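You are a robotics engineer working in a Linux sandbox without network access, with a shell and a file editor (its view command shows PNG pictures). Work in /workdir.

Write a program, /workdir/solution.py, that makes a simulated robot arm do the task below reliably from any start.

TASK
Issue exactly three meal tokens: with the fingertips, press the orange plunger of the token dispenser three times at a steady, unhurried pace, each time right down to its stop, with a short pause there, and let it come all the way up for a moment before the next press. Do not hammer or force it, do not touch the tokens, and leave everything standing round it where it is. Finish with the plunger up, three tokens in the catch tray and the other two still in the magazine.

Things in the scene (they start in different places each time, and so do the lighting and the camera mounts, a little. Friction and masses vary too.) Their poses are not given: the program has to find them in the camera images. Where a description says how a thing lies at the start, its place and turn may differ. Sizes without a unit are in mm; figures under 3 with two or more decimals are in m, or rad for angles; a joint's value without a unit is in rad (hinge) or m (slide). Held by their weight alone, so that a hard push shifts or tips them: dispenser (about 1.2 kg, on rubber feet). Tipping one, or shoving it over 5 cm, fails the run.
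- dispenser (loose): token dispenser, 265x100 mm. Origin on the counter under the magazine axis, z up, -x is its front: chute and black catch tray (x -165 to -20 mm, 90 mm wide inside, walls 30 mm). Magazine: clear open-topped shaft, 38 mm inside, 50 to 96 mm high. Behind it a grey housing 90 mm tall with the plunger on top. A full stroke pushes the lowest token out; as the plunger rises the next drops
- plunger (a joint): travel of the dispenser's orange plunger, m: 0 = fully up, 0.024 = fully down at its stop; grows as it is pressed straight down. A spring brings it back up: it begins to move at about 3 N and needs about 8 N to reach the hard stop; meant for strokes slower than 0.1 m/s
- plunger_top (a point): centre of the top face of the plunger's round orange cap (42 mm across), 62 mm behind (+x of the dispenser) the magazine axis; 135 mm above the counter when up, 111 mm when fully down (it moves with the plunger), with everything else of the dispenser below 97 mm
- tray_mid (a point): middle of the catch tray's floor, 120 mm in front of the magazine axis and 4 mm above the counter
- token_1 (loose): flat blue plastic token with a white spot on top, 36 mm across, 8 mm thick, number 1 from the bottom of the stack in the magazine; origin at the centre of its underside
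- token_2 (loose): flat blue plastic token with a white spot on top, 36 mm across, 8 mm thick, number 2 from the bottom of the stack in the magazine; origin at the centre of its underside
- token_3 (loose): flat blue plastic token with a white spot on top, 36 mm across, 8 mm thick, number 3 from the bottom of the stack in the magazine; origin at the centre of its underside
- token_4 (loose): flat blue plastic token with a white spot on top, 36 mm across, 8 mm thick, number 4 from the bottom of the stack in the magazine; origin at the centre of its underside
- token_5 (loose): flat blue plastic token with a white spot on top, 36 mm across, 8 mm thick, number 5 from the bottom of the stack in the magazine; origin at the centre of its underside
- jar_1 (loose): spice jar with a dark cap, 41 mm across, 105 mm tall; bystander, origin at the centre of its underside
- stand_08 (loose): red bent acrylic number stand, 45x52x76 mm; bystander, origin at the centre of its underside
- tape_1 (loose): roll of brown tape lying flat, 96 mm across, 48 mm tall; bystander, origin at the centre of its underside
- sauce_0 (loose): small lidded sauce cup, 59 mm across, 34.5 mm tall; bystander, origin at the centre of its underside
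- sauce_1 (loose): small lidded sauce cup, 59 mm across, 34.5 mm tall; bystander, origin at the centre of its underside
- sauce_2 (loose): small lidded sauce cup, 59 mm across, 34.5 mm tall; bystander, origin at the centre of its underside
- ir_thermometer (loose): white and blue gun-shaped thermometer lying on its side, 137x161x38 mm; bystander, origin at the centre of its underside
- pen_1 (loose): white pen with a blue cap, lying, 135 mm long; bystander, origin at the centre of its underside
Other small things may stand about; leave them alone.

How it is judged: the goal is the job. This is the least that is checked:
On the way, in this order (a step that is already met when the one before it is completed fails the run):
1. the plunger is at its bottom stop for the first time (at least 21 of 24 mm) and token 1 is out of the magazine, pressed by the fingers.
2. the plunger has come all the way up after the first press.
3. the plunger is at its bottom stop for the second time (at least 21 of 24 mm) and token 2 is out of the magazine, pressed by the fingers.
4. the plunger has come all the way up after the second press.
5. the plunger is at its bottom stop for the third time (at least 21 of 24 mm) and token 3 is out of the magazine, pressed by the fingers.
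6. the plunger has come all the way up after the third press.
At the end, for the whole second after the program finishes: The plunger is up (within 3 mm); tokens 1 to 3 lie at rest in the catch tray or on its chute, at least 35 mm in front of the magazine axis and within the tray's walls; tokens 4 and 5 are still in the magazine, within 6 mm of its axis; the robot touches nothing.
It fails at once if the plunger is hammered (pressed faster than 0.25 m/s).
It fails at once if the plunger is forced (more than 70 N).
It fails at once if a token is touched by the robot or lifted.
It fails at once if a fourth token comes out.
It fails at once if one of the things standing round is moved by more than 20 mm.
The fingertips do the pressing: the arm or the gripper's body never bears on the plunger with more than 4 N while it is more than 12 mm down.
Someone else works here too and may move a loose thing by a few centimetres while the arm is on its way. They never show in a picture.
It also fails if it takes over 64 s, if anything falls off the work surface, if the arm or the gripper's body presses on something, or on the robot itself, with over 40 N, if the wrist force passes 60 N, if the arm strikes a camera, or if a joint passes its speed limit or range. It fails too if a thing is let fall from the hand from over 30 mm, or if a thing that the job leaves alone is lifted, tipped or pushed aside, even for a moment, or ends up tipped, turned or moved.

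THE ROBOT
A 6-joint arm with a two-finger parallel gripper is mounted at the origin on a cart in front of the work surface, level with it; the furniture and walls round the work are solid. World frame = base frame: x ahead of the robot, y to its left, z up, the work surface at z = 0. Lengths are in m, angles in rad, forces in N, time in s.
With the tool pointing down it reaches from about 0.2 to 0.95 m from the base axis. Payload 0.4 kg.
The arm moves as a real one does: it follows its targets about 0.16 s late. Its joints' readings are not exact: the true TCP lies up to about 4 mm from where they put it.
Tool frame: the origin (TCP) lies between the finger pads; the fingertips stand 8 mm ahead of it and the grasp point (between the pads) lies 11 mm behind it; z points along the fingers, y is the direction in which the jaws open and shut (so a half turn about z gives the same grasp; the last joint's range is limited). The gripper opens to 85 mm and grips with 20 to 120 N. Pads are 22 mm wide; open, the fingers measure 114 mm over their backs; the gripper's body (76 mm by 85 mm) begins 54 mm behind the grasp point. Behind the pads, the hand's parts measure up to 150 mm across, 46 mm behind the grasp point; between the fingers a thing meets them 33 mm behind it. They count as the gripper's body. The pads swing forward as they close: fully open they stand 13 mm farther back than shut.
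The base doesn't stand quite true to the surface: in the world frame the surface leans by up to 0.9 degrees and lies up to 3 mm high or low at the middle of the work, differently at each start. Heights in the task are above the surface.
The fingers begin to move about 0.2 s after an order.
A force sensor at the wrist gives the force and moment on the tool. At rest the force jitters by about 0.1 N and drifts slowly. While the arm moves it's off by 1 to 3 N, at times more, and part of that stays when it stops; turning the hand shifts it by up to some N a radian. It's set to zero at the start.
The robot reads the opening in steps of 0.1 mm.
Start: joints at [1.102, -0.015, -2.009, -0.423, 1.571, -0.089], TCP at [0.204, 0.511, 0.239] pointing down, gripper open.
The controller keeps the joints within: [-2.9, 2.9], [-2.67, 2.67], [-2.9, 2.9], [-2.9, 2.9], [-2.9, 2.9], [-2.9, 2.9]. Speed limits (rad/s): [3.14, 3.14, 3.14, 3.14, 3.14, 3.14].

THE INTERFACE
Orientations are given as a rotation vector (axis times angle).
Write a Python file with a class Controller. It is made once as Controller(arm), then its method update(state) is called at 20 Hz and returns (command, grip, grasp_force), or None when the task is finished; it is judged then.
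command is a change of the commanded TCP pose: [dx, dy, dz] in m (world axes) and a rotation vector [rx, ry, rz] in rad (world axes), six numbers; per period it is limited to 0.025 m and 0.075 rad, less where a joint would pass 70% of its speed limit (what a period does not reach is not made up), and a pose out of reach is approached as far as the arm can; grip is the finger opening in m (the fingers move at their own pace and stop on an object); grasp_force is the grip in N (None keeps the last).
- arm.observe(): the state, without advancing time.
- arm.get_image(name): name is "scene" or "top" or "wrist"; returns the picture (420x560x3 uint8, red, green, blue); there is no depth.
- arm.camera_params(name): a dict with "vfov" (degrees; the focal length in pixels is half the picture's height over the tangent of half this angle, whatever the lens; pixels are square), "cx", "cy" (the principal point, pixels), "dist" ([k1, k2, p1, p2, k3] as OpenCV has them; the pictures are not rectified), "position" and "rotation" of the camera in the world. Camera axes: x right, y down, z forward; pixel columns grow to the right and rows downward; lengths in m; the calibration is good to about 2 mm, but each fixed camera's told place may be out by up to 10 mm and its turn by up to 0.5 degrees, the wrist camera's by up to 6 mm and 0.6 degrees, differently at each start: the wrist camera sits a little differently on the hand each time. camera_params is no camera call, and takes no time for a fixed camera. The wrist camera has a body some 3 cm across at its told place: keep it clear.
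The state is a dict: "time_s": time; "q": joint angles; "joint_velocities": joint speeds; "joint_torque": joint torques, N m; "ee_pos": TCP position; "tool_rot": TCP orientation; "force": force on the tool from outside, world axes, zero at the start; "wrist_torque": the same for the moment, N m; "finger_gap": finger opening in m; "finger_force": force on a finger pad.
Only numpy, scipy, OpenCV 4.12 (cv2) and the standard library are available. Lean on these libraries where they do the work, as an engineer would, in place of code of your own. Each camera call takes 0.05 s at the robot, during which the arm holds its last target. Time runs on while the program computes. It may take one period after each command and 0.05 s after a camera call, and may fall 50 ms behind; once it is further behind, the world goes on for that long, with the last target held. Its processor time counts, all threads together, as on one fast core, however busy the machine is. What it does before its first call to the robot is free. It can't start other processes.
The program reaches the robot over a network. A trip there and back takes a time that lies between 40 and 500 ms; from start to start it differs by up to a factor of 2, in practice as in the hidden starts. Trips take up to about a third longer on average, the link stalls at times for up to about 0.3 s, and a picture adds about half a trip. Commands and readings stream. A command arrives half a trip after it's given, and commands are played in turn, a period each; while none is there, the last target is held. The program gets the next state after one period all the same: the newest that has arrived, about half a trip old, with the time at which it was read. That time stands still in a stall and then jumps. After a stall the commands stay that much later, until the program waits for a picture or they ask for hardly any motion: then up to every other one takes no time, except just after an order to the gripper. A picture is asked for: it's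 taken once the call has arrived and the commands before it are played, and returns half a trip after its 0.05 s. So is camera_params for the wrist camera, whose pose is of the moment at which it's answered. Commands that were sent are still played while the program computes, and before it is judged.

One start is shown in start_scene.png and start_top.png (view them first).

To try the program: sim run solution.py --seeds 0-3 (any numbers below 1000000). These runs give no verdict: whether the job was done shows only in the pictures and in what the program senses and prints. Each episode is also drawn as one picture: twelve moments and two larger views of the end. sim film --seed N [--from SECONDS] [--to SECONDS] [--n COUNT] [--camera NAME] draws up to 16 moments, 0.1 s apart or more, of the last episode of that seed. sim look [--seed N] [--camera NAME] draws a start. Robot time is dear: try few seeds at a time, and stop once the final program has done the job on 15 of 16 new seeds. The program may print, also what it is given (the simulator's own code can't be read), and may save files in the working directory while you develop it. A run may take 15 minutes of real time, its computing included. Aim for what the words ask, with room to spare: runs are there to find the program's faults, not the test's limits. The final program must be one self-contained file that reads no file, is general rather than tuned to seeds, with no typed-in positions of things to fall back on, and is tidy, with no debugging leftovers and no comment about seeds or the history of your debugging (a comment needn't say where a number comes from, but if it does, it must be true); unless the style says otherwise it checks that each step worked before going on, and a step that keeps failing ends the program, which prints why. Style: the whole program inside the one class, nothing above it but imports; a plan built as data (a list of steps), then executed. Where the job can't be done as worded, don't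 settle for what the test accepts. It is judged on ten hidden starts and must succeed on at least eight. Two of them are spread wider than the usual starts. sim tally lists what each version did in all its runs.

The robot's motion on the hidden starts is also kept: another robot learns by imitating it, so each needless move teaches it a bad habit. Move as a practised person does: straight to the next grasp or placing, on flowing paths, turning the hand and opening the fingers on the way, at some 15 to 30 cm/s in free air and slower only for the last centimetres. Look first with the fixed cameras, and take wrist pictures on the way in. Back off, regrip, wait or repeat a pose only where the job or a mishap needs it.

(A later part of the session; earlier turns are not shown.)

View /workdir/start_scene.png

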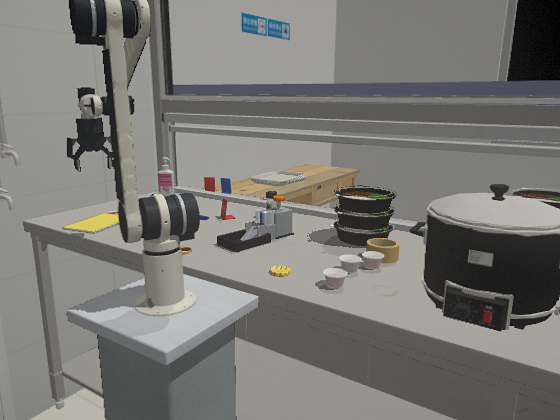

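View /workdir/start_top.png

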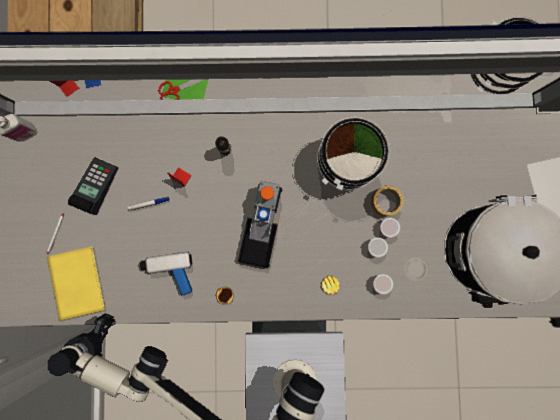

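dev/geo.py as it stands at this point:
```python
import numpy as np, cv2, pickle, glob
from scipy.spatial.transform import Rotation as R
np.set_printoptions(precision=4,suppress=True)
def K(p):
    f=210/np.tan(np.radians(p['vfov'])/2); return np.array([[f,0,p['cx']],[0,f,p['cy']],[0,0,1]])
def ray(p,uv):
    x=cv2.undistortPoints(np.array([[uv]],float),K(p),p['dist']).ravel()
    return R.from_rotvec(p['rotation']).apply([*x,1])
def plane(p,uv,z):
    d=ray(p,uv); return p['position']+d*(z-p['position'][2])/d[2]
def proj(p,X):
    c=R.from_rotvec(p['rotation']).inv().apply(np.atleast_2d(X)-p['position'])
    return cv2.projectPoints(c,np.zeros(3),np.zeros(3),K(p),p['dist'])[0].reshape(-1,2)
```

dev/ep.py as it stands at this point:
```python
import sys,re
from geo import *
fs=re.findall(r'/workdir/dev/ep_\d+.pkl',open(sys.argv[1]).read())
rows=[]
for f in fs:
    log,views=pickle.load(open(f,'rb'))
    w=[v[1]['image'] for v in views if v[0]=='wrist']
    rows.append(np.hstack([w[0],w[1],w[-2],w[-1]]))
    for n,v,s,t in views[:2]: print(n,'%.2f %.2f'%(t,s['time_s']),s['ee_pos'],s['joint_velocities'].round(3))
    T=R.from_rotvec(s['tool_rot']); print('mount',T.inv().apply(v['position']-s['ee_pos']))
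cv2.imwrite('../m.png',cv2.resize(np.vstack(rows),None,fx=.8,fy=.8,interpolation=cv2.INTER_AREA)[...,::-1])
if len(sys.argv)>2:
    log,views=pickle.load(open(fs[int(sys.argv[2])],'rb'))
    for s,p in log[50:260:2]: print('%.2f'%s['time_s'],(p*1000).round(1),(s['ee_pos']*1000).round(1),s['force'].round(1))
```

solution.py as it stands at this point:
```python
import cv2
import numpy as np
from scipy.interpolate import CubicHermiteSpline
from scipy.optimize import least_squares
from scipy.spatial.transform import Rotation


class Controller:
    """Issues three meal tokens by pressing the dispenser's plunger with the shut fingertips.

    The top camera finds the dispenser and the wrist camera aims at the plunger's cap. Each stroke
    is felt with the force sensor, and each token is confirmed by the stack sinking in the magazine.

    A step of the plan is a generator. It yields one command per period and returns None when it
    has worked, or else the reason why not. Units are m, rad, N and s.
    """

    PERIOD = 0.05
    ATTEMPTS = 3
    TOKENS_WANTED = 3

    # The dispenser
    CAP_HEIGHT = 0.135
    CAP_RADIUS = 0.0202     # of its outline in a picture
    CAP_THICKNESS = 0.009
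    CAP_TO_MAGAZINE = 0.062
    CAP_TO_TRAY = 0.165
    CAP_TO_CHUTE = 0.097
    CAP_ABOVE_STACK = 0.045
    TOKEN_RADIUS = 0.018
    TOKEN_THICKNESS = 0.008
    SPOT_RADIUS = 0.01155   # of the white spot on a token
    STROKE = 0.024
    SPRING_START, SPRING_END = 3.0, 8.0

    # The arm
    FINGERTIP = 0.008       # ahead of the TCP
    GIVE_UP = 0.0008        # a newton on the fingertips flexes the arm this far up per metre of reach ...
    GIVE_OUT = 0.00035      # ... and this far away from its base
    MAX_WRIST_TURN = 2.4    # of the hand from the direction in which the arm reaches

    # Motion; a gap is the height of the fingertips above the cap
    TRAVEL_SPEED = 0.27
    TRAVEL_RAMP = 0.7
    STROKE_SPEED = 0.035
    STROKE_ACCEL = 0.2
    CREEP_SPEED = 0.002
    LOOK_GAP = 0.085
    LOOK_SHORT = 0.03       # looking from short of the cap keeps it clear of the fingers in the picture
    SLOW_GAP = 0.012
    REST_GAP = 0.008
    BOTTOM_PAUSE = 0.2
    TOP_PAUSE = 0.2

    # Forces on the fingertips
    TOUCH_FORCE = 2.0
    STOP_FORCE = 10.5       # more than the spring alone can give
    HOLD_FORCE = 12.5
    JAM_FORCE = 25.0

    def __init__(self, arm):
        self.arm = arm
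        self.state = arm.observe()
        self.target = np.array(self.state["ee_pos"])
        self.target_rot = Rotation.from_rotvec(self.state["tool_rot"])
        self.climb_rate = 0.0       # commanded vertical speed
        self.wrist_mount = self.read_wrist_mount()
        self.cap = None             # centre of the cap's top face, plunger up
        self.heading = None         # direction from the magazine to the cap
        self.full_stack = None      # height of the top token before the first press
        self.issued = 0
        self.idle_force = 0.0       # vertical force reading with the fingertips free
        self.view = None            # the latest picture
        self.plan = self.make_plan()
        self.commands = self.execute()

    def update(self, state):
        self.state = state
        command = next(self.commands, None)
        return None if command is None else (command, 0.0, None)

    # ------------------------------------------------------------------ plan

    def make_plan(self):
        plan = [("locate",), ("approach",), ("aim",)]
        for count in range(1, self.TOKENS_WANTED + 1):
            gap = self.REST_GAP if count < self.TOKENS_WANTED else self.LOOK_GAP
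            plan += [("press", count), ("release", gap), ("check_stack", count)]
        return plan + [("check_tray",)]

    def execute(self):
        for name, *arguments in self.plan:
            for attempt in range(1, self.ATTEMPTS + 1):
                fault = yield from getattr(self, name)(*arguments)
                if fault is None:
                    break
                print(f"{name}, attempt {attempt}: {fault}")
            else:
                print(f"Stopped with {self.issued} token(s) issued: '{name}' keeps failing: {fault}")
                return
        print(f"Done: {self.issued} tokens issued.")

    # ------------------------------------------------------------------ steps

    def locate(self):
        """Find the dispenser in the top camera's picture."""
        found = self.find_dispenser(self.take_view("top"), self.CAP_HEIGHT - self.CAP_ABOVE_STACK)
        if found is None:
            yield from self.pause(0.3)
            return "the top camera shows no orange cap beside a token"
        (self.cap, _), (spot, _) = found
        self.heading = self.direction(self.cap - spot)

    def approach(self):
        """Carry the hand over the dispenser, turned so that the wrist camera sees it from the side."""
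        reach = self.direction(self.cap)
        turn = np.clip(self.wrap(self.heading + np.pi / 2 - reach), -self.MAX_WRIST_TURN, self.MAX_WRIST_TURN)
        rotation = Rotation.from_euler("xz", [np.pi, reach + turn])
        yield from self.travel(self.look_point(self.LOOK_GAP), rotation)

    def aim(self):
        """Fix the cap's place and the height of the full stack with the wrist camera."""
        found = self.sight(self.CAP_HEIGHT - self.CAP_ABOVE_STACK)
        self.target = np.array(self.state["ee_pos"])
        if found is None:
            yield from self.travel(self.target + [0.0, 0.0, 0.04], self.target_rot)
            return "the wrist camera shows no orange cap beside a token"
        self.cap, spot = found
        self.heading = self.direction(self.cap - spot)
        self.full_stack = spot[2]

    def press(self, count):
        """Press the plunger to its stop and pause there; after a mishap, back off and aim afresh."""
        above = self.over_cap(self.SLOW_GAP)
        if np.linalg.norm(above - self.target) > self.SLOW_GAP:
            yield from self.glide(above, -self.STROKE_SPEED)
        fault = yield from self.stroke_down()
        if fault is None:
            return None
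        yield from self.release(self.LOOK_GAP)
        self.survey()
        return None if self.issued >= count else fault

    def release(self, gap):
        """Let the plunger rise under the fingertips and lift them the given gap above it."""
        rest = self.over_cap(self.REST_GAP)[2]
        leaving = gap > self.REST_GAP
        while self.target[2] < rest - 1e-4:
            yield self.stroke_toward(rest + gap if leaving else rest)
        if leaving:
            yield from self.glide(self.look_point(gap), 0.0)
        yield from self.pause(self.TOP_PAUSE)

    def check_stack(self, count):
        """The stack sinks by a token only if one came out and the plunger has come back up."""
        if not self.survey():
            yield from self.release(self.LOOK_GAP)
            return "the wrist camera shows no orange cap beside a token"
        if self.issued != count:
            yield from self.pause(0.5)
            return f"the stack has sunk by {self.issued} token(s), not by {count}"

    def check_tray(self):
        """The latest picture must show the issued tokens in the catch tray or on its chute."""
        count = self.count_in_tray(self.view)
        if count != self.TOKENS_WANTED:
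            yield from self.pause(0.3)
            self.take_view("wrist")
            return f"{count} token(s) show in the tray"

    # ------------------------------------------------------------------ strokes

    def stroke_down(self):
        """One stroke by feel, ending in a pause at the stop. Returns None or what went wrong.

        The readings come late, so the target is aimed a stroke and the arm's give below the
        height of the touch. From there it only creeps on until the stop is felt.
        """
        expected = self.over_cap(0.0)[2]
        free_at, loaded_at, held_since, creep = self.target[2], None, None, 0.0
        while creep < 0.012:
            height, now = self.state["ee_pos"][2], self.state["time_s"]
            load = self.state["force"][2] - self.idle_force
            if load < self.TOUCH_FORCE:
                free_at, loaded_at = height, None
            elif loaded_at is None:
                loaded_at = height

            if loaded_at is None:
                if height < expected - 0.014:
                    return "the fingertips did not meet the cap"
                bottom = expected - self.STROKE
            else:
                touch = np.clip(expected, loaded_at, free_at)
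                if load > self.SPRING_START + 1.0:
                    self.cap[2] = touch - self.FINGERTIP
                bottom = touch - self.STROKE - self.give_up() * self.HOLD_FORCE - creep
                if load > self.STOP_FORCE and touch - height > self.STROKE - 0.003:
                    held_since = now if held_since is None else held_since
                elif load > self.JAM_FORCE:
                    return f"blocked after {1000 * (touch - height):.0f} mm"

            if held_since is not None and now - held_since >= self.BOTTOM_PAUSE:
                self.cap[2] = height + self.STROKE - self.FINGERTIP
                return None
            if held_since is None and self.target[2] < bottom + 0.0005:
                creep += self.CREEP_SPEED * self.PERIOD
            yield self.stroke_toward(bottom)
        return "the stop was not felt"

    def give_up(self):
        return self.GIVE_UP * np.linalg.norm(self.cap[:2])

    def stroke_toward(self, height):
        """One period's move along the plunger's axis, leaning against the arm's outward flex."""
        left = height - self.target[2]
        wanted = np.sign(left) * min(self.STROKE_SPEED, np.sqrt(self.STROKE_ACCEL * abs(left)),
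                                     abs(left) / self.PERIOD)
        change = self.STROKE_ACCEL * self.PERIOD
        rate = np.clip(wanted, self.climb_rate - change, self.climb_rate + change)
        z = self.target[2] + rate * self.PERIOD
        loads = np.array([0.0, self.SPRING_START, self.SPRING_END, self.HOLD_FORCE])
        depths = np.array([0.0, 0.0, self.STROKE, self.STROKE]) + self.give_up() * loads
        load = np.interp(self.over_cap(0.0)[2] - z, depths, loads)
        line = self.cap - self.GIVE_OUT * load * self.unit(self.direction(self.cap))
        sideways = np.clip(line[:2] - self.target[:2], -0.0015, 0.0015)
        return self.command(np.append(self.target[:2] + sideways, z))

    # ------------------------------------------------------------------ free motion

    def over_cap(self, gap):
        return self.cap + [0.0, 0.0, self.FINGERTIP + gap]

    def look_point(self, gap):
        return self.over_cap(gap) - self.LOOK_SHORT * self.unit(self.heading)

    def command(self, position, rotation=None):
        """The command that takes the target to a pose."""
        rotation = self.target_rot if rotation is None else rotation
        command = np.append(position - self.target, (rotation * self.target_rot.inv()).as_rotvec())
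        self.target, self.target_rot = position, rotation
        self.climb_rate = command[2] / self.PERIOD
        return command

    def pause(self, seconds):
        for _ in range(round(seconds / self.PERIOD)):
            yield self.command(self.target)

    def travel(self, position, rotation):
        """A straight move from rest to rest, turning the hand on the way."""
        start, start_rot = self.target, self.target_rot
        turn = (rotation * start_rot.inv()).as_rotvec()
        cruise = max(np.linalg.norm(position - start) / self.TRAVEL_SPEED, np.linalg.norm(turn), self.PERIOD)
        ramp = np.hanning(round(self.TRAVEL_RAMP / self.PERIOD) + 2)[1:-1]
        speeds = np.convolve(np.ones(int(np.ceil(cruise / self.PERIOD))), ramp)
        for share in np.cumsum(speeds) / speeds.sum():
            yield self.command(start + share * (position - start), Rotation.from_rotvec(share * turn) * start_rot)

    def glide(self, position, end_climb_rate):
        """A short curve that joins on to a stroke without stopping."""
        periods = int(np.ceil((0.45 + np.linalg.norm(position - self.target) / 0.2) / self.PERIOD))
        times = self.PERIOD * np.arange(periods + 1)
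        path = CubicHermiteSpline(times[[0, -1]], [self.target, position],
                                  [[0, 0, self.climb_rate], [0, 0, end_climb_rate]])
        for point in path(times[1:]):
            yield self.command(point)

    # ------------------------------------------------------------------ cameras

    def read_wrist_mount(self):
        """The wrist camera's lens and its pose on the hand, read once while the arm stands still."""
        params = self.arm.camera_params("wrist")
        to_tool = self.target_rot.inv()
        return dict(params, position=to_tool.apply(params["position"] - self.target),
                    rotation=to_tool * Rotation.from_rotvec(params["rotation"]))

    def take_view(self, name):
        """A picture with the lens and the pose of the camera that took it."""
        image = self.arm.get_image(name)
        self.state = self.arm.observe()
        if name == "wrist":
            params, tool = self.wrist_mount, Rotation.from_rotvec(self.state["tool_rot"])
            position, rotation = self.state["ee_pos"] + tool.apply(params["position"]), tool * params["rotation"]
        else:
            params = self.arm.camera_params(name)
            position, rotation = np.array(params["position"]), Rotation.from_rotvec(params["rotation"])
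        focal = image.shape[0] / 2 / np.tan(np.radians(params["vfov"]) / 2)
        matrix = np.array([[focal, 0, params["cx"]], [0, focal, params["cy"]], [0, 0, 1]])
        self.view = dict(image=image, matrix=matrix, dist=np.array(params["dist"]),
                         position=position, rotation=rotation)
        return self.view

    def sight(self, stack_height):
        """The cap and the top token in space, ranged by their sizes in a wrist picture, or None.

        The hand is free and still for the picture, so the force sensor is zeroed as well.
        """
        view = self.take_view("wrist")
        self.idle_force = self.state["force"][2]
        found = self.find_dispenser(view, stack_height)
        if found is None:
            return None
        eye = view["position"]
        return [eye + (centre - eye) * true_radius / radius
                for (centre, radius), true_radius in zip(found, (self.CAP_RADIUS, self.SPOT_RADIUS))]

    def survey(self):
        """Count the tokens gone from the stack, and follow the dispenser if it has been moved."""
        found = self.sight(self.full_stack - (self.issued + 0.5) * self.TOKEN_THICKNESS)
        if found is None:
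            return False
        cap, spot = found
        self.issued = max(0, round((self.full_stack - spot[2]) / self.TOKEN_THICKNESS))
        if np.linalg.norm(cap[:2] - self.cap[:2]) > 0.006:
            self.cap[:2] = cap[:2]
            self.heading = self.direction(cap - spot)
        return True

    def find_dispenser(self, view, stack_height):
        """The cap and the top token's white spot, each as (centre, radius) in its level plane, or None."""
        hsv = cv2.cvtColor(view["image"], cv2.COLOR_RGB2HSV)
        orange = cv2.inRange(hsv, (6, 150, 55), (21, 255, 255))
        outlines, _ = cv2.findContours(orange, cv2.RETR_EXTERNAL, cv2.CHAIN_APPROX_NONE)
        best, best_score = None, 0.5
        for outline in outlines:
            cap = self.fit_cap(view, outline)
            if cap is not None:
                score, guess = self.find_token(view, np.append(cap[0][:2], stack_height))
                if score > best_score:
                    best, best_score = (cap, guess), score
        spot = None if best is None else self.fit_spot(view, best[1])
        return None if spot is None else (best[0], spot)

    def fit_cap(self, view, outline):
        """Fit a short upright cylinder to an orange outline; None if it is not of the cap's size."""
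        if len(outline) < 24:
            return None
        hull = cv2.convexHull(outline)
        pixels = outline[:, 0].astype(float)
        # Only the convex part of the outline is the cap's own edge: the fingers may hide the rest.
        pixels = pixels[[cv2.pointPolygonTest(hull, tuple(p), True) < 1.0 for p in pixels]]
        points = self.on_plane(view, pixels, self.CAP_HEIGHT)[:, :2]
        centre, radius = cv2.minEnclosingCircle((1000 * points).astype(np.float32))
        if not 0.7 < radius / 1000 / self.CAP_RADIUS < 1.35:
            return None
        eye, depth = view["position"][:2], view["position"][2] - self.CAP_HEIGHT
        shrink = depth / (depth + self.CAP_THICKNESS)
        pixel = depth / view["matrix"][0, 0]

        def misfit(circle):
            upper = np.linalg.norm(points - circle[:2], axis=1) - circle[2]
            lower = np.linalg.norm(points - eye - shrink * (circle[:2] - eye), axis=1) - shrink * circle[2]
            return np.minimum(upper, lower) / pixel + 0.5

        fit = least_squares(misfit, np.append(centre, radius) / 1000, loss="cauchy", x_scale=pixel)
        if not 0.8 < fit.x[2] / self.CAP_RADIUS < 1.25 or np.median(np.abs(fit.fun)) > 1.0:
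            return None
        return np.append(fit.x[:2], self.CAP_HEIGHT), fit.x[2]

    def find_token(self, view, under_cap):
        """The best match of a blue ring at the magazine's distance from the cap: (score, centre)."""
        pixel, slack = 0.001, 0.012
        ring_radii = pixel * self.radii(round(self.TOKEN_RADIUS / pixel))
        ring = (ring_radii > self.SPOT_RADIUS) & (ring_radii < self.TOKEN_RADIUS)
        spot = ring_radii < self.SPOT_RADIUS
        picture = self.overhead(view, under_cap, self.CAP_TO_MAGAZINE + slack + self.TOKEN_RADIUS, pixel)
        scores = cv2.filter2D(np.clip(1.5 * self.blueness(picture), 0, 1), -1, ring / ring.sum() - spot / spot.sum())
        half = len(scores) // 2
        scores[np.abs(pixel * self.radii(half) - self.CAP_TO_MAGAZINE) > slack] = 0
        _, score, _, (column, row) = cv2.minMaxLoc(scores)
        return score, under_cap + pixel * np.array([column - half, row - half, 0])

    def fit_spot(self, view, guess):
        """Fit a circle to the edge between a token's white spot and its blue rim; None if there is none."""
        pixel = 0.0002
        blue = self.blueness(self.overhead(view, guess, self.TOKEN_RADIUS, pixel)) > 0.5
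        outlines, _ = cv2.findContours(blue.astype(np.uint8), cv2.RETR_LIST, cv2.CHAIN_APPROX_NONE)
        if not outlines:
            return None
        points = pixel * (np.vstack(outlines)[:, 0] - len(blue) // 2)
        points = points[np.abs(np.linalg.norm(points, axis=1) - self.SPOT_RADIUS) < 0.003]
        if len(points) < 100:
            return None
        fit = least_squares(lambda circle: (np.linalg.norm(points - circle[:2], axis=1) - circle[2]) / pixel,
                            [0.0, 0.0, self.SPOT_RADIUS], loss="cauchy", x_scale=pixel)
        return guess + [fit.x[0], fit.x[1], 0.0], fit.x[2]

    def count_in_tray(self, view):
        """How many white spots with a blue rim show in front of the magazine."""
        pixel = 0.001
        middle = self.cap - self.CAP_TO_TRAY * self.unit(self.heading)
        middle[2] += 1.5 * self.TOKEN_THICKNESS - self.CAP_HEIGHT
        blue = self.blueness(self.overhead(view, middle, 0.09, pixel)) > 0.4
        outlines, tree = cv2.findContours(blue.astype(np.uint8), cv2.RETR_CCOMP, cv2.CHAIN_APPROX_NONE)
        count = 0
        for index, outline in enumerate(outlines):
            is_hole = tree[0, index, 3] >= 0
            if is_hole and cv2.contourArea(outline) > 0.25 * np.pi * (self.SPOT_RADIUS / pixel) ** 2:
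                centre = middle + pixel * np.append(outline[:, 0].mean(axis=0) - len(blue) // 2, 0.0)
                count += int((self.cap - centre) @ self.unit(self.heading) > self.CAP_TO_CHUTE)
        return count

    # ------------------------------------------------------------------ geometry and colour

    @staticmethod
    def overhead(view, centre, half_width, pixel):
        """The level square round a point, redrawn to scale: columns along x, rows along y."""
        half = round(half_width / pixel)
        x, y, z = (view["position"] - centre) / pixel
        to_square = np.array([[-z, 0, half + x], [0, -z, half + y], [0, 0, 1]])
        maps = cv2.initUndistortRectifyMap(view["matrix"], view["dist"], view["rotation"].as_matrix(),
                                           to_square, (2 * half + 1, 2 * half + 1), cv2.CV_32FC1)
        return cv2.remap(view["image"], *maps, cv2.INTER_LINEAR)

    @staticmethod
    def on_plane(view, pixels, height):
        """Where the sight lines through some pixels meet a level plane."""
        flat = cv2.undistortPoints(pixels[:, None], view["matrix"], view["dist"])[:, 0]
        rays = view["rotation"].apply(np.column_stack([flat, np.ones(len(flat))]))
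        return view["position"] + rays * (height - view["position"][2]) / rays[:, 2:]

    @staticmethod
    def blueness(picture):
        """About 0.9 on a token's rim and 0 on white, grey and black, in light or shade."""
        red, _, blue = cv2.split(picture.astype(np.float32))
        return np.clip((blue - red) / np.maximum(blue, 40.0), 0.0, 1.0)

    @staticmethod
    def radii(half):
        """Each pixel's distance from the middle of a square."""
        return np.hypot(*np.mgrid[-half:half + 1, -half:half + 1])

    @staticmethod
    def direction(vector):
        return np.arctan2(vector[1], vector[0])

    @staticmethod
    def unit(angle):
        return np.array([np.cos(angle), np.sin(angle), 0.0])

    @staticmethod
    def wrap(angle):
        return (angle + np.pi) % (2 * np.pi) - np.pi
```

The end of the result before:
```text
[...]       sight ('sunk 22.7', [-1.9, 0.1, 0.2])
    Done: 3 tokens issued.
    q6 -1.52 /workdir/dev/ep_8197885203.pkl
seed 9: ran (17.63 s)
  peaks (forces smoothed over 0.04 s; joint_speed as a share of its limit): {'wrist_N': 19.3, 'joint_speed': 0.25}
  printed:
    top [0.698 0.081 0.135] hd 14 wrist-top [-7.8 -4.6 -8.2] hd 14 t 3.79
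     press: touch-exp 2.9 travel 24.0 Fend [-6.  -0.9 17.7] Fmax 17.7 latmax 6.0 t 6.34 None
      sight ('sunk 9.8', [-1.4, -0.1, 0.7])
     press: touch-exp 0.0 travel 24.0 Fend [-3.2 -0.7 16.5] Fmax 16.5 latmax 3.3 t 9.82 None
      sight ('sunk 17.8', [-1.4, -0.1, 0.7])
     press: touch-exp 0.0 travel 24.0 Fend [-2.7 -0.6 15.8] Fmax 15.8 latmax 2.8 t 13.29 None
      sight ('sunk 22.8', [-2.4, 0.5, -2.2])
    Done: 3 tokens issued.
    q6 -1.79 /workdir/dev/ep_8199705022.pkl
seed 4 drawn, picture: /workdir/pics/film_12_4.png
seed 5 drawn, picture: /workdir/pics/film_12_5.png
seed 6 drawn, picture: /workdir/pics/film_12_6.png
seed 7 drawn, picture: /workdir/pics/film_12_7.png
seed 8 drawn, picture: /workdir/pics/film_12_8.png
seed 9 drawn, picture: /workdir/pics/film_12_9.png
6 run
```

```bash
cd /workdir/dev; cat > diff.py <<'E'
import sys,re
from geo import *
o=[]
for f in re.findall(r'/workdir/dev/ep_\d+.pkl',open(sys.argv[1]).read()):
    log,views=pickle.load(open(f,'rb')); v=views[0][1]
    a=cv2.cvtColor(v['image'],cv2.COLOR_RGB2GRAY); b=cv2.cvtColor(v['end'],cv2.COLOR_RGB2GRAY)
    o.append(np.dstack([a,b,b])[90:340,:500])
o+=[o[0]*0]*(-len(o)%3)
cv2.imwrite('../m2.png',np.vstack([np.hstack(o[i:i+3]) for i in range(0,len(o),3)]))
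E
python3 diff.py r2.txt; python3 ep.py r2.txt 4 | tail -105 | head -70
```

View /workdir/m2.png

View /workdir/m.png

```text
3.14 [544.9 219.8 224.2] [543.4 219.6 228.9] [ 2.4 -0.5  0.1]
3.24 [547.9 220.8 216.3] [543.6 219.7 228.7] [ 2.4 -0.4  0. ]
3.34 [551.7 222.1 206. ] [544.5 220.1 227.3] [ 2.5 -0.7  0.2]
3.44 [556.  223.5 194.2] [546.8 221.2 223.3] [ 2.  -0.3  0.3]
3.54 [560.3 224.9 182.1] [550.3 222.9 216.6] [ 2.2 -0.4 -0.3]
3.64 [564.2 226.1 170.6] [553.9 224.7 206.6] [ 2.3 -0.5  0.5]
3.74 [567.2 227.1 160.8] [557.1 226.6 194.2] [ 2.7 -0.8  0.4]
3.84 [568.9 227.7 153.6] [560.7 227.5 181.9] [ 3.1 -0.9 -0.2]
3.94 [569.1 227.7 149.6] [564.3 228.1 171. ] [ 3.  -0.6 -0.4]
4.04 [569.1 227.7 146.1] [567.1 228.4 161.4] [ 2.3  0.2 -0. ]
4.14 [569.1 227.7 142.6] [568.8 228.3 154.3] [ 2.3 -0.5 -0.2]
4.24 [568.9 227.7 139.1] [569.6 228.2 149.8] [ 2.2 -0.7 -0.1]
4.34 [568.  227.3 135.6] [569.8 228.3 146.1] [ 2.6 -0.2 -0.2]
4.44 [567.8 227.2 132.1] [569.8 228.4 142.5] [ 2.5 -0.7  0.2]
4.54 [567.5 227.1 128.6] [569.6 228.3 139.4] [ 1.  -0.8  3.2]
4.64 [567.3 227.  125.1] [569.5 228.3 136.7] [ 1.3 -1.1  4.2]
4.74 [567.1 226.9 121.6] [569.5 228.3 133.5] [ 2.  -0.7  4.6]
4.84 [566.9 226.9 118.1] [569.4 228.3 130.1] [ 2.7 -0.1  5.6]
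4.94 [566.7 226.8 114.6] [569.4 228.2 126.8] [ 2.1 -0.3  6.4]
5.04 [566.5 226.7 111.6] [569.4 228.2 123.6] [ 2.1 -0.7  7. ]
5.14 [565.3 226.2 109.7] [569.3 228.2 120.4] [ 2.  -0.9  7.5]
5.24 [565.  226.1 109.2] [569.3 228.2 117.3] [ 2.  -0.5  8. ]
5.34 [565.  226.1 109. ] [569.5 228.3 115.7] [-3.7 -3.  17.3]
5.44 [565.  226.1 108.9] [569.7 228.3 115.7] [-4.1 -3.  18.6]
5.54 [565.  226.1 108.9] [569.7 228.3 115.7] [-5.4 -3.5 20.2]
5.64 [565.  226.1 109.4] [569.7 228.3 115.6] [-5.7 -3.4 20.7]
5.74 [566.5 226.7 111.9] [569.7 228.3 115.6] [-6.1 -3.5 21.1]
5.84 [566.7 226.8 115.4] [569.7 228.3 115.6] [-5.8 -3.5 21. ]
5.94 [566.9 226.9 118.9] [569.7 228.3 115.6] [-5.2 -3.2 21.4]
6.04 [567.1 226.9 122.4] [569.5 228.3 115.8] [-0.2 -1.7 14.7]
6.14 [567.4 227.  125.9] [569.3 228.2 116.3] [6.9 0.6 6.9]
6.24 [567.6 227.1 129.4] [569.3 228.2 118.7] [6.1 1.1 6.5]
6.34 [567.8 227.2 132.9] [569.4 228.2 121.6] [6.9 1.5 5.8]
6.44 [568.  227.3 136.4] [569.4 228.1 124.7] [6.6 1.3 5. ]
6.54 [569.1 227.7 139.9] [569.4 228.2 127.7] [6.5 0.8 4.5]
6.64 [569.1 227.7 143.4] [568.7 227.9 130.5] [5.7 0.8 3.9]
6.74 [569.1 227.7 146. ] [568.5 227.8 133.9] [5.2 0.7 3.5]
6.84 [569.1 227.7 147.5] [568.5 227.8 137.2] [4.  0.  2.3]
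6.94 [569.1 227.7 147.6] [568.5 227.8 140.4] [ 3.  -0.3  0.8]
7.04 [569.1 227.7 147.6] [567.6 227.4 141.7] [ 2.5 -0.2 -0.5]
7.42 [569.1 227.7 147.1] [569.4 228.3 146.6] [ 2.2 -0.8 -0. ]
7.53 [569.1 227.7 144.6] [569.5 228.4 146.8] [ 2.2 -0.7  0.1]
7.62 [569.1 227.7 141.1] [569.5 228.5 146.9] [ 2.3 -0.7  0. ]
7.72 [568.1 227.3 137.6] [569.6 228.5 147. ] [ 2.1 -0.5 -0.5]
7.83 [567.9 227.2 134.1] [570.8 228.9 146.9] [ 2.4 -0.3  0.4]
7.92 [567.7 227.2 130.6] [571.3 229.2 144.4] [ 2.7 -1.   0.4]
8.03 [567.4 227.1 127.1] [570.1 228.8 139.7] [ 3.2 -0.2  1.7]
8.12 [567.2 227.  123.6] [570.2 228.8 136.7] [ 1.8 -0.6  4.1]
8.22 [567.  226.9 120.1] [570.1 228.8 133.2] [ 3.2 -0.5  4.8]
8.32 [566.8 226.8 116.6] [570.  228.7 129.6] [4.9 0.3 5.3]
8.43 [566.6 226.7 113.3] [569.9 228.7 126.3] [4.4 0.5 6. ]
8.53 [565.8 226.4 110.8] [569.9 228.7 123. ] [3.9 0.4 6.8]
8.62 [565.  226.1 109.6] [569.9 228.7 119.8] [4.  0.3 7.9]
8.72 [565.  226.1 109.4] [569.8 228.7 116.9] [4.7 0.5 7.7]
8.82 [565.  226.1 109.2] [569.9 228.7 115.8] [ 1.3 -0.6 14.1]
8.93 [565.  226.1 109.1] [570.  228.7 115.8] [ 0.8 -0.7 15. ]
9.03 [565.  226.1 109.1] [570.  228.7 115.7] [ 0.7 -1.  15.5]
9.12 [565.7 226.4 110.6] [570.  228.7 115.7] [-0.3 -1.6 16.6]
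9.22 [566.6 226.7 113.9] [570.  228.7 115.7] [-0.5 -1.5 17. ]
9.32 [566.8 226.8 117.4] [570.  228.8 115.7] [-0.4 -1.3 16.9]
9.43 [567.  226.9 120.9] [569.9 228.7 115.7] [ 1.4 -0.6 15.3]
9.53 [567.3 227.  124.4] [569.7 228.7 116. ] [8.1 2.  6.8]
9.62 [567.5 227.1 127.9] [569.8 228.5 118. ] [7.6 2.9 6.5]
9.72 [567.7 227.2 131.4] [569.6 228.6 120.8] [7.8 1.3 6.2]
9.82 [567.9 227.3 134.9] [569.4 228.5 123.6] [7.5 1.3 5.7]
9.93 [568.2 227.4 138.4] [569.1 228.3 126.3] [6.7 1.5 4.6]
10.03 [569.1 227.7 141.9] [568.6 228.1 129.1] [6.  1.1 4.2]
10.12 [569.1 227.7 145. ] [568.2 228.  132.4] [5.3 0.9 3.7]
10.22 [569.1 227.7 147.1] [568.3 228.  135.7] [4.3 0.2 2.9]
10.32 [569.1 227.7 147.6] [568.3 228.  139. ] [3.9 0.1 2.1]
```

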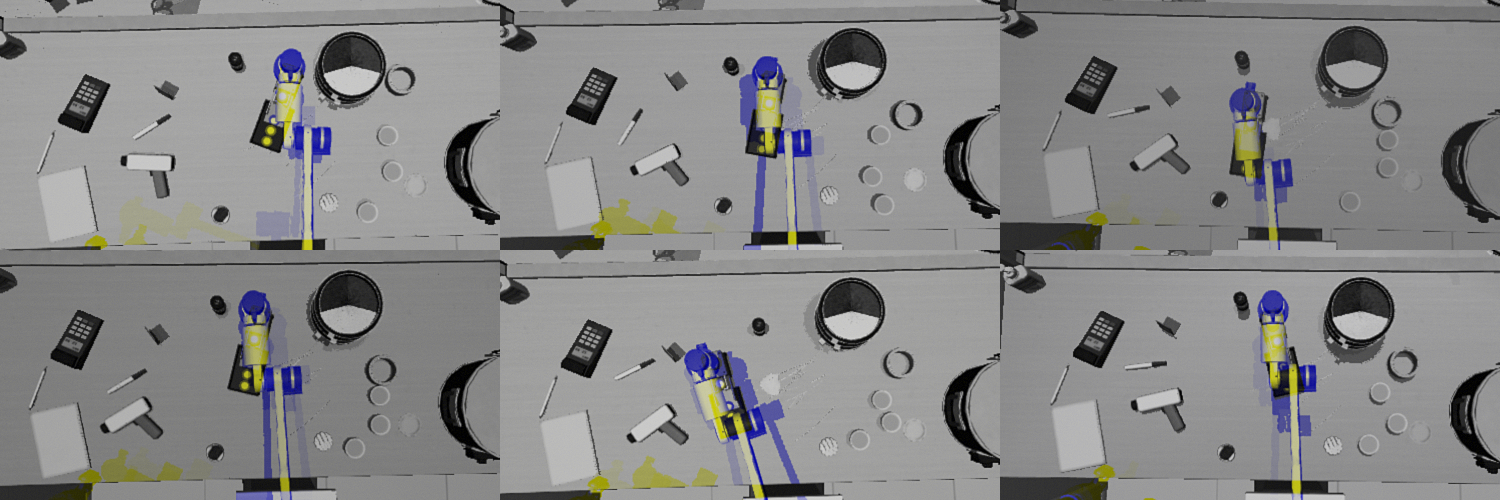

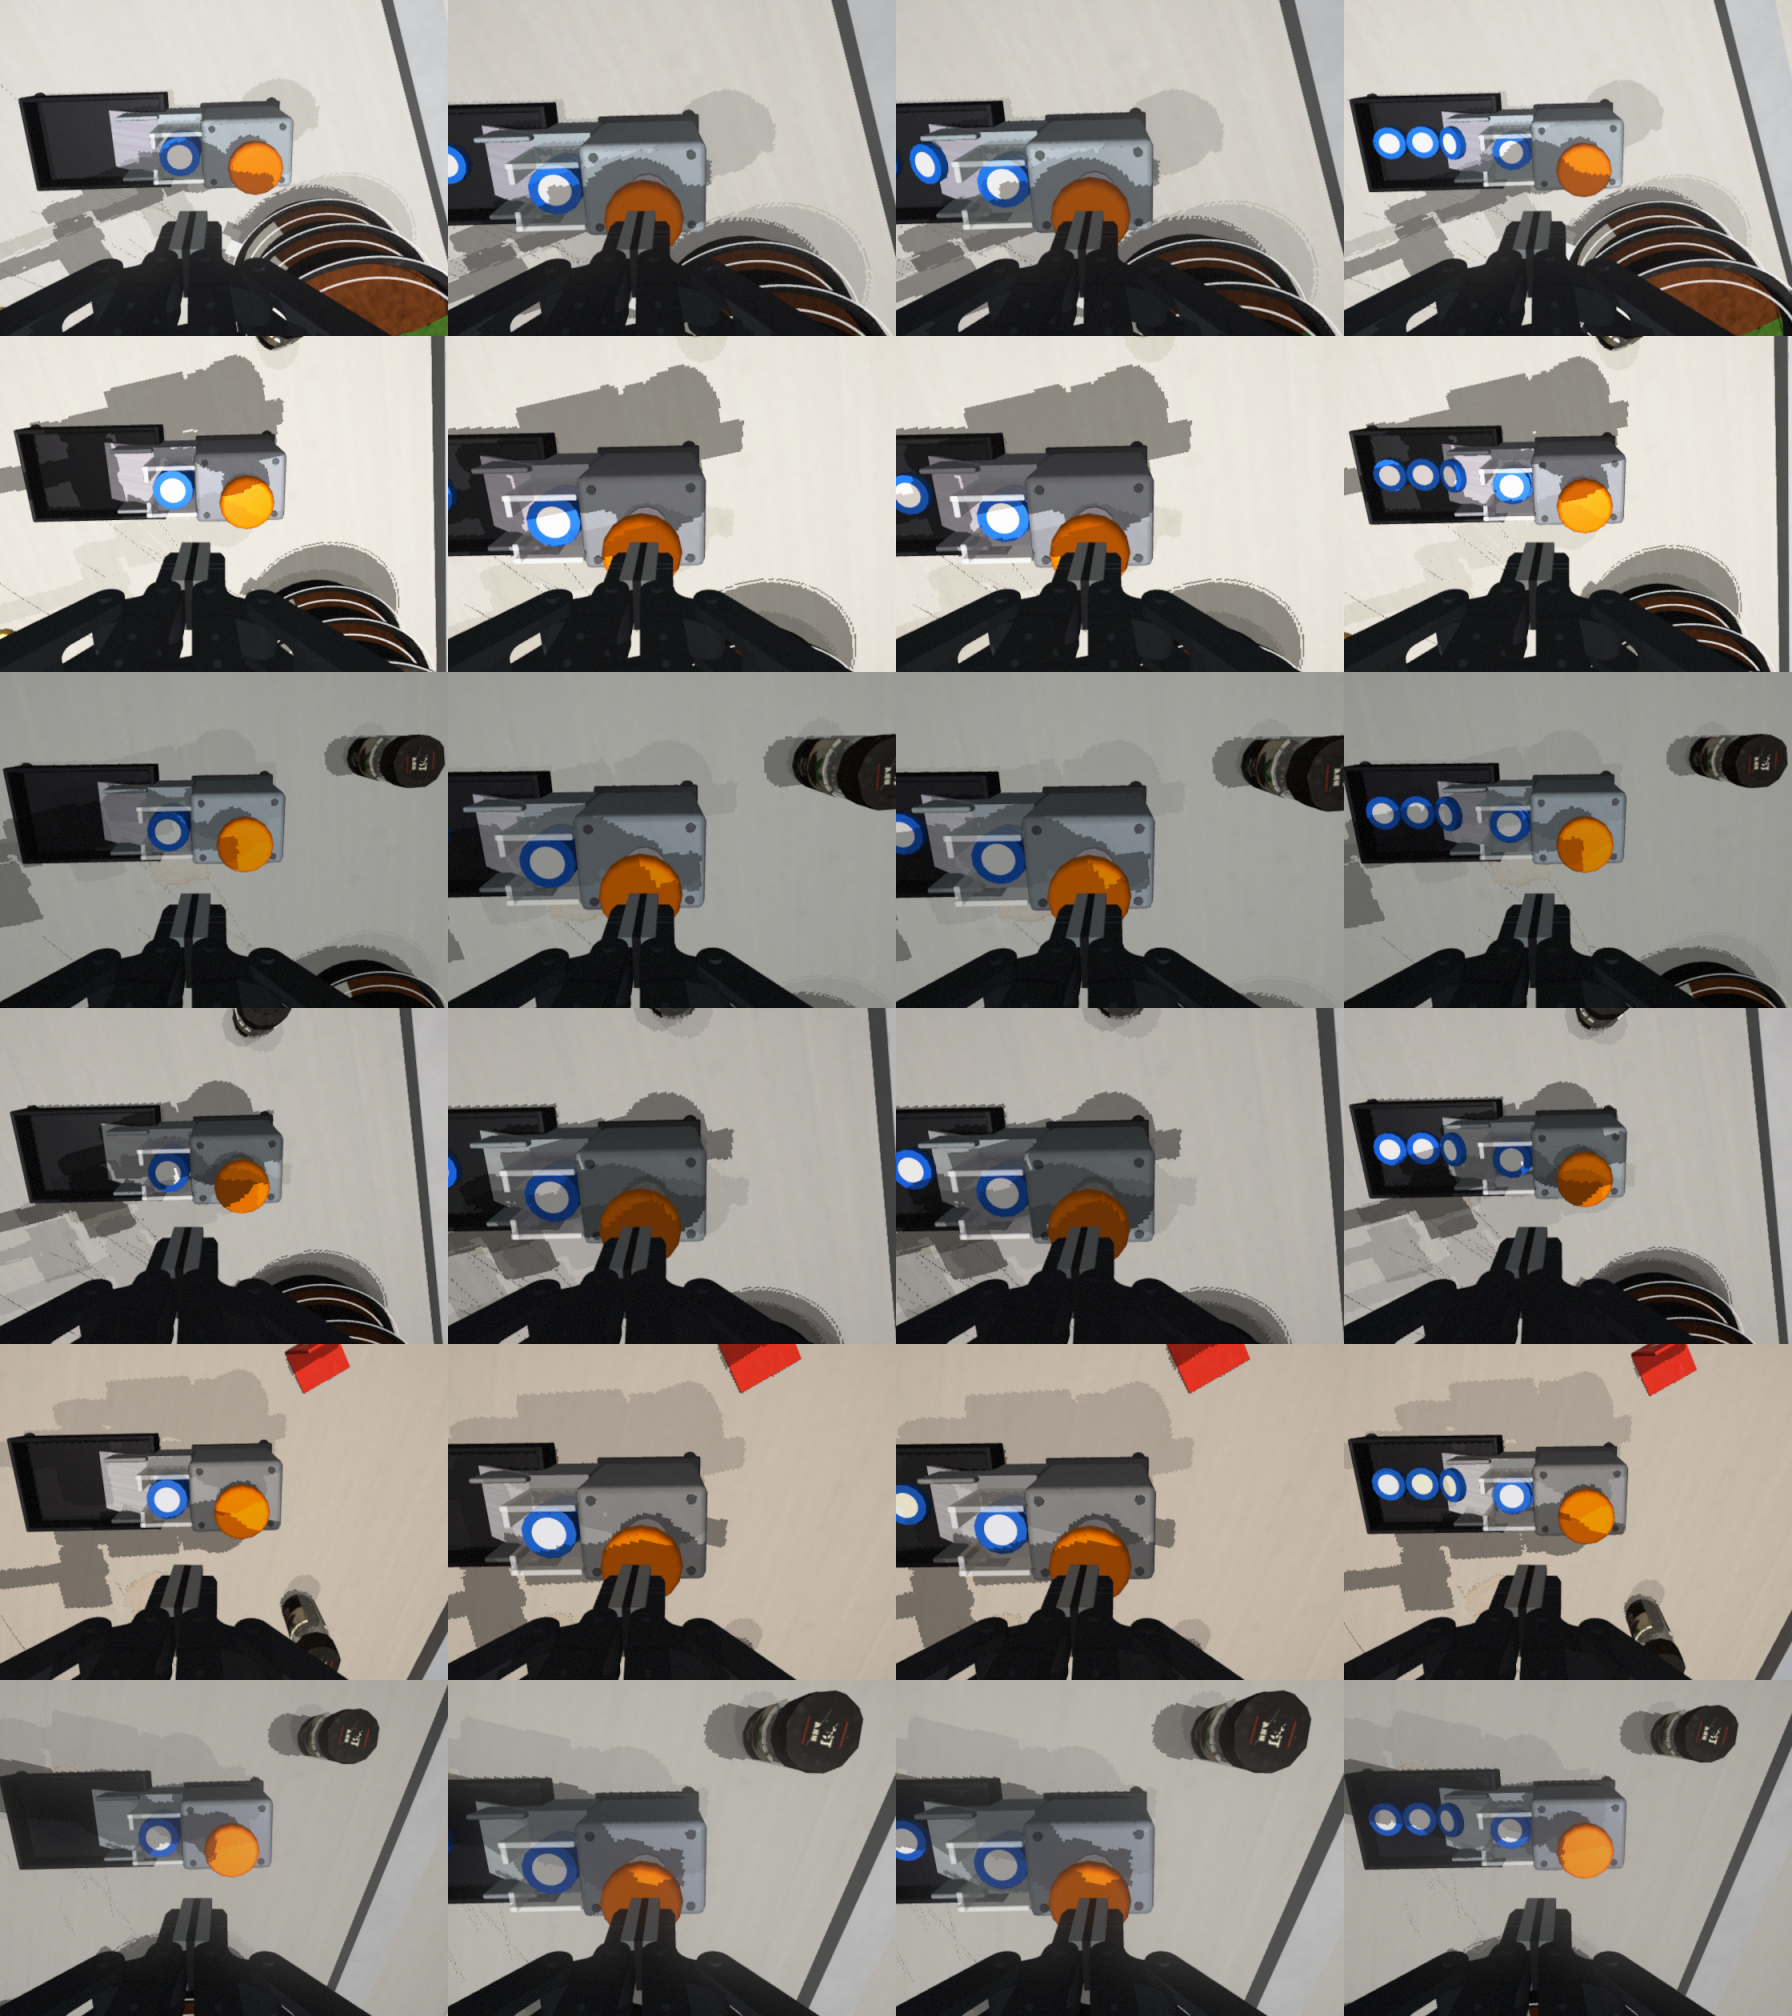

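```bash
cd /workdir; cp solution.py dev/v2.py; python3 - <<'E'
s=open('solution.py').read()
def rep(a,b):
    global s
    assert s.count(a)==1,a
    s=s.replace(a,b)
def between(a,b,new):
    global s
    i=s.index(a); j=s.index(b,i); s=s[:i]+new+s[j:]
rep("HOLD_FORCE = 12.5","HOLD_FORCE = 12.0")
between("    def find_dispenser","    def count_in_tray",'''    def find_dispenser(self, view, stack_height):
        """The cap and the top token's white spot, each as (centre, radius) in its level plane, or None."""
        for cap_guess in self.cap_candidates(view):
            spot_guess = self.find_token(view, np.append(cap_guess[:2], stack_height))
            if spot_guess is not None:
                cap, spot = self.fit_cap(view, cap_guess), self.fit_spot(view, spot_guess)
                if cap is not None and spot is not None:
                    return cap, spot
        return None

    def cap_candidates(self, view):
        """Centres of orange circles of the cap's size, whole or partly hidden, the clearest first."""
        axis = view["rotation"].apply([0.0, 0.0, 1.0])
        distance = (self.CAP_HEIGHT - view["position"][2]) / axis[2]
        middle = view["position"] + distance * axis
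        pixel = max(0.001, distance / 600)
        orange = self.orange(self.overhead(view, middle, 0.55 * distance, pixel))
        radius = self.CAP_RADIUS / pixel
        circles = cv2.HoughCircles(cv2.GaussianBlur(orange, (0, 0), 1.5), cv2.HOUGH_GRADIENT, 1.5, radius,
                                   param1=100, param2=10, minRadius=int(0.85 * radius), maxRadius=int(1.25 * radius))
        if circles is None:
            return []
        return [middle + pixel * np.append(circle[:2] - len(orange) // 2, 0.0) for circle in circles[0, :10]]

    def find_token(self, view, under_cap):
        """The centre of a blue ring at the magazine's distance from the cap, or None."""
        pixel, slack = 0.001, 0.012
        radii = pixel * self.radii(round(self.TOKEN_RADIUS / pixel))
        spot = radii < self.SPOT_RADIUS
        rim = ~spot & (radii < self.TOKEN_RADIUS)
        picture = self.overhead(view, under_cap, self.CAP_TO_MAGAZINE + slack + self.TOKEN_RADIUS, pixel)
        scores = cv2.filter2D(np.minimum(2 * self.blueness(picture), 1), -1, rim / rim.sum() - spot / spot.sum())
        half = len(scores) // 2
        scores[np.abs(pixel * self.radii(half) - self.CAP_TO_MAGAZINE) > slack] = 0
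        _, score, _, (column, row) = cv2.minMaxLoc(scores)
        return under_cap + pixel * np.array([column - half, row - half, 0]) if score > 0.45 else None

    def fit_cap(self, view, guess):
        """Fit the cap's outline, which takes in the part of its side that faces the camera."""
        pixel = 0.0003
        orange = self.orange(self.overhead(view, guess, 1.5 * self.CAP_RADIUS, pixel))
        eye = view["position"] - guess
        shrink = eye[2] / (eye[2] + self.CAP_THICKNESS)

        def outside(points, centre, radius):
            lower_centre = eye[:2] + shrink * (centre - eye[:2])
            return np.minimum(np.linalg.norm(points - centre, axis=1) - radius,
                              np.linalg.norm(points - lower_centre, axis=1) - shrink * radius)

        return self.fit_round(orange, pixel, guess, self.CAP_RADIUS, outside)

    def fit_spot(self, view, guess):
        """Fit the edge between a token's white spot and its blue rim."""
        pixel = 0.0002
        blueness = self.blueness(self.overhead(view, guess, self.TOKEN_RADIUS, pixel))
        blue = blueness > np.mean(np.percentile(blueness, [15, 85]))
        return self.fit_round(blue.astype(np.uint8), pixel, guess, self.SPOT_RADIUS,
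                              lambda points, centre, radius: np.linalg.norm(points - centre, axis=1) - radius)

    @staticmethod
    def fit_round(mask, pixel, middle, radius, outside):
        """Fit a round shape to the edges in a mask, as (centre, radius); None if too little of it shows.

        outside(points, centre, radius) is the points' signed distance from the shape.
        """
        outlines, _ = cv2.findContours(mask, cv2.RETR_LIST, cv2.CHAIN_APPROX_NONE)
        if not outlines:
            return None
        edges = pixel * (np.vstack(outlines)[:, 0] - len(mask) // 2)
        shape = np.array([0.0, 0.0, radius])
        for band in (0.25 * radius, 0.1 * radius):
            points = edges[np.abs(outside(edges, shape[:2], shape[2])) < band]
            if len(points) * pixel < 1.8 * radius:
                return None
            shape = least_squares(lambda x: outside(points, x[:2], x[2]) / pixel, shape,
                                  loss="cauchy", x_scale=pixel).x
        if not 0.8 < shape[2] / radius < 1.25:
            return None
        return middle + np.append(shape[:2], 0.0), shape[2]

''')
between("    @staticmethod\n    def on_plane","    @staticmethod\n    def blueness",'''    @staticmethod
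    def orange(picture):
        """A mask of the cap's colour, from brown in the shade to yellow in glare."""
        return cv2.inRange(cv2.cvtColor(picture, cv2.COLOR_RGB2HSV), (5, 130, 50), (28, 255, 255))

''')
rep("> 0.4\n        outlines, tree","> 0.35\n        outlines, tree")
open('solution.py','w').write(s)
E
cd dev; cat > off2.py <<'E'
import sys,re,time; sys.path.insert(0,'/workdir')
from geo import *
from solution import Controller as C
c=C.__new__(C); rng=np.random.default_rng(0)
def gain(im,g,h=0,t=(1,1,1)): return np.clip((im*g*np.array(t))*(1-h)+h*170+rng.normal(0,2,im.shape),0,255).astype(np.uint8)
mods={'plain':lambda i:i,'dark':lambda i:gain(i,.6),'bright':lambda i:gain(i,1.4),'haze':lambda i:gain(i,1,.12),'warm':lambda i:gain(i,1,0,(1.12,1,.85)),'cool':lambda i:gain(i,1,0,(.87,1,1.13))}
eps=[pickle.load(open(f,'rb')) for r in sys.argv[1:] for f in re.findall(r'/workdir/dev/ep_\d+.pkl',open(r).read())]
for name,m in mods.items():
    E=[];Z=[];bad=[];T=[];XY=[];tr=[]
    for k,(log,views) in enumerate(eps):
        zs=min(s['ee_pos'][2] for s,p in log)+.016
        V=[dict(v[1],image=m(v[1]['image'])) for v in (views[0],views[1],views[2],views[-2],views[-1])]
        t0=time.process_time(); f=c.find_dispenser(V[0],.09); T.append(time.process_time()-t0)
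        if f is None: bad.append((k,'top')); continue
        top=f; r=[]
        for i,v in enumerate(V[1:]):
            t0=time.process_time(); f=c.find_dispenser(v,.09 if i==0 else r[0][1][2]-(i-.5)*.008); T.append(time.process_time()-t0)
            if f is None: bad.append((k,i)); break
            e=v['position']; r.append([e+(p-e)*R_/q for (p,q),R_ in zip(f,(c.CAP_RADIUS,c.SPOT_RADIUS))])
        else:
            E.append([1000*(r[0][1][2]-r[i][1][2])-8*i for i in (1,2,3)]); Z.append([1000*(r[i][0][2]-zs) for i in (0,1)]+[1000*(r[0][1][2]+.045-zs)]); XY.append(1000*np.r_[(r[1][0]-r[0][0])[:2],(top[0][0]-r[0][0])[:2]])
            c.cap=r[0][0].copy(); c.cap[2]=zs; c.heading=c.direction(r[0][0]-r[0][1]); tr.append(c.count_in_tray(V[-1]))
    E=np.array(E);print(name,'bad',bad,'sunk err',E.min(0).round(1),E.max(0).round(1),'z',np.min(Z,0).round(1),np.max(Z,0).round(1),'xy',np.abs(XY).max(0).round(1),'tray',np.bincount(tr),'t %.3f %.3f'%(np.median(T),max(T)))
E
python3 off2.py r1.txt r2.txt; python3 -c "
import cv2,numpy as np
o=[]
for s,n in ((1,1),(2,4)):
    a=cv2.imread(f'../pics/look_{n}.png',0); b=cv2.resize(cv2.imread(f'../pics/film_6_{s}.png',0)[675:,600:],(560,420)); o.append(np.dstack([a,b,b]))
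cv2.imwrite('../m2.png',cv2.resize(np.hstack(o),None,fx=1.5,fy=1.5))"
```

View /workdir/m2.png

```text
plain bad [] sunk err [-3.7 -3.2 -0.5] [-1.1 -0.8  0.6] z [-10.3  -6.   -9.4] [1.3 3.3 0.9] xy [ 2.3  1.6  9.3 18. ] tray [ 0  0  0 10] t 0.041 0.096
dark bad [(6, 'top')] sunk err [-3.5 -3.1 -0.5] [-1.1 -1.   0.6] z [-10.2  -6.1  -9.5] [ 0.2  1.9 -2.5] xy [ 2.3  1.6  9.3 17.9] tray [0 0 0 9] t 0.044 0.166
bright bad [(6, 'top')] sunk err [-4.  -3.8 -1.6] [1.  1.1 0.9] z [-10.4  -6.   -9.5] [ 0.1  1.9 -0.4] xy [ 2.3  1.6  9.2 18.1] tray [0 0 0 9] t 0.041 0.158
haze bad [] sunk err [-3.7 -3.1 -0.5] [-1.1 -0.8  0.7] z [-11.9  -6.9  -9.5] [0.1 2.8 0.7] xy [ 2.4  1.9  9.4 18.6] tray [ 0  0  0 10] t 0.042 0.185
warm bad [] sunk err [-1.  -1.  -1.2] [ 0.8  1.  -0. ] z [-7.7 -5.  -4.5] [3.1 4.1 4.8] xy [ 2.3  1.2  9.1 16.9] tray [ 0  0  0 10] t 0.044 0.178
cool bad [(0, 2), (4, 'top'), (5, 'top'), (6, 'top'), (7, 'top'), (8, 'top'), (9, 'top')] sunk err [-4.1 -3.8  0.1] [-1.1 -0.9  0.7] z [-5.8 -2.5 -5.5] [-1.6  1.2 -3.9] xy [ 2.3  1.9  9.4 18.8] tray [0 0 0 3] t 0.061 0.157
```

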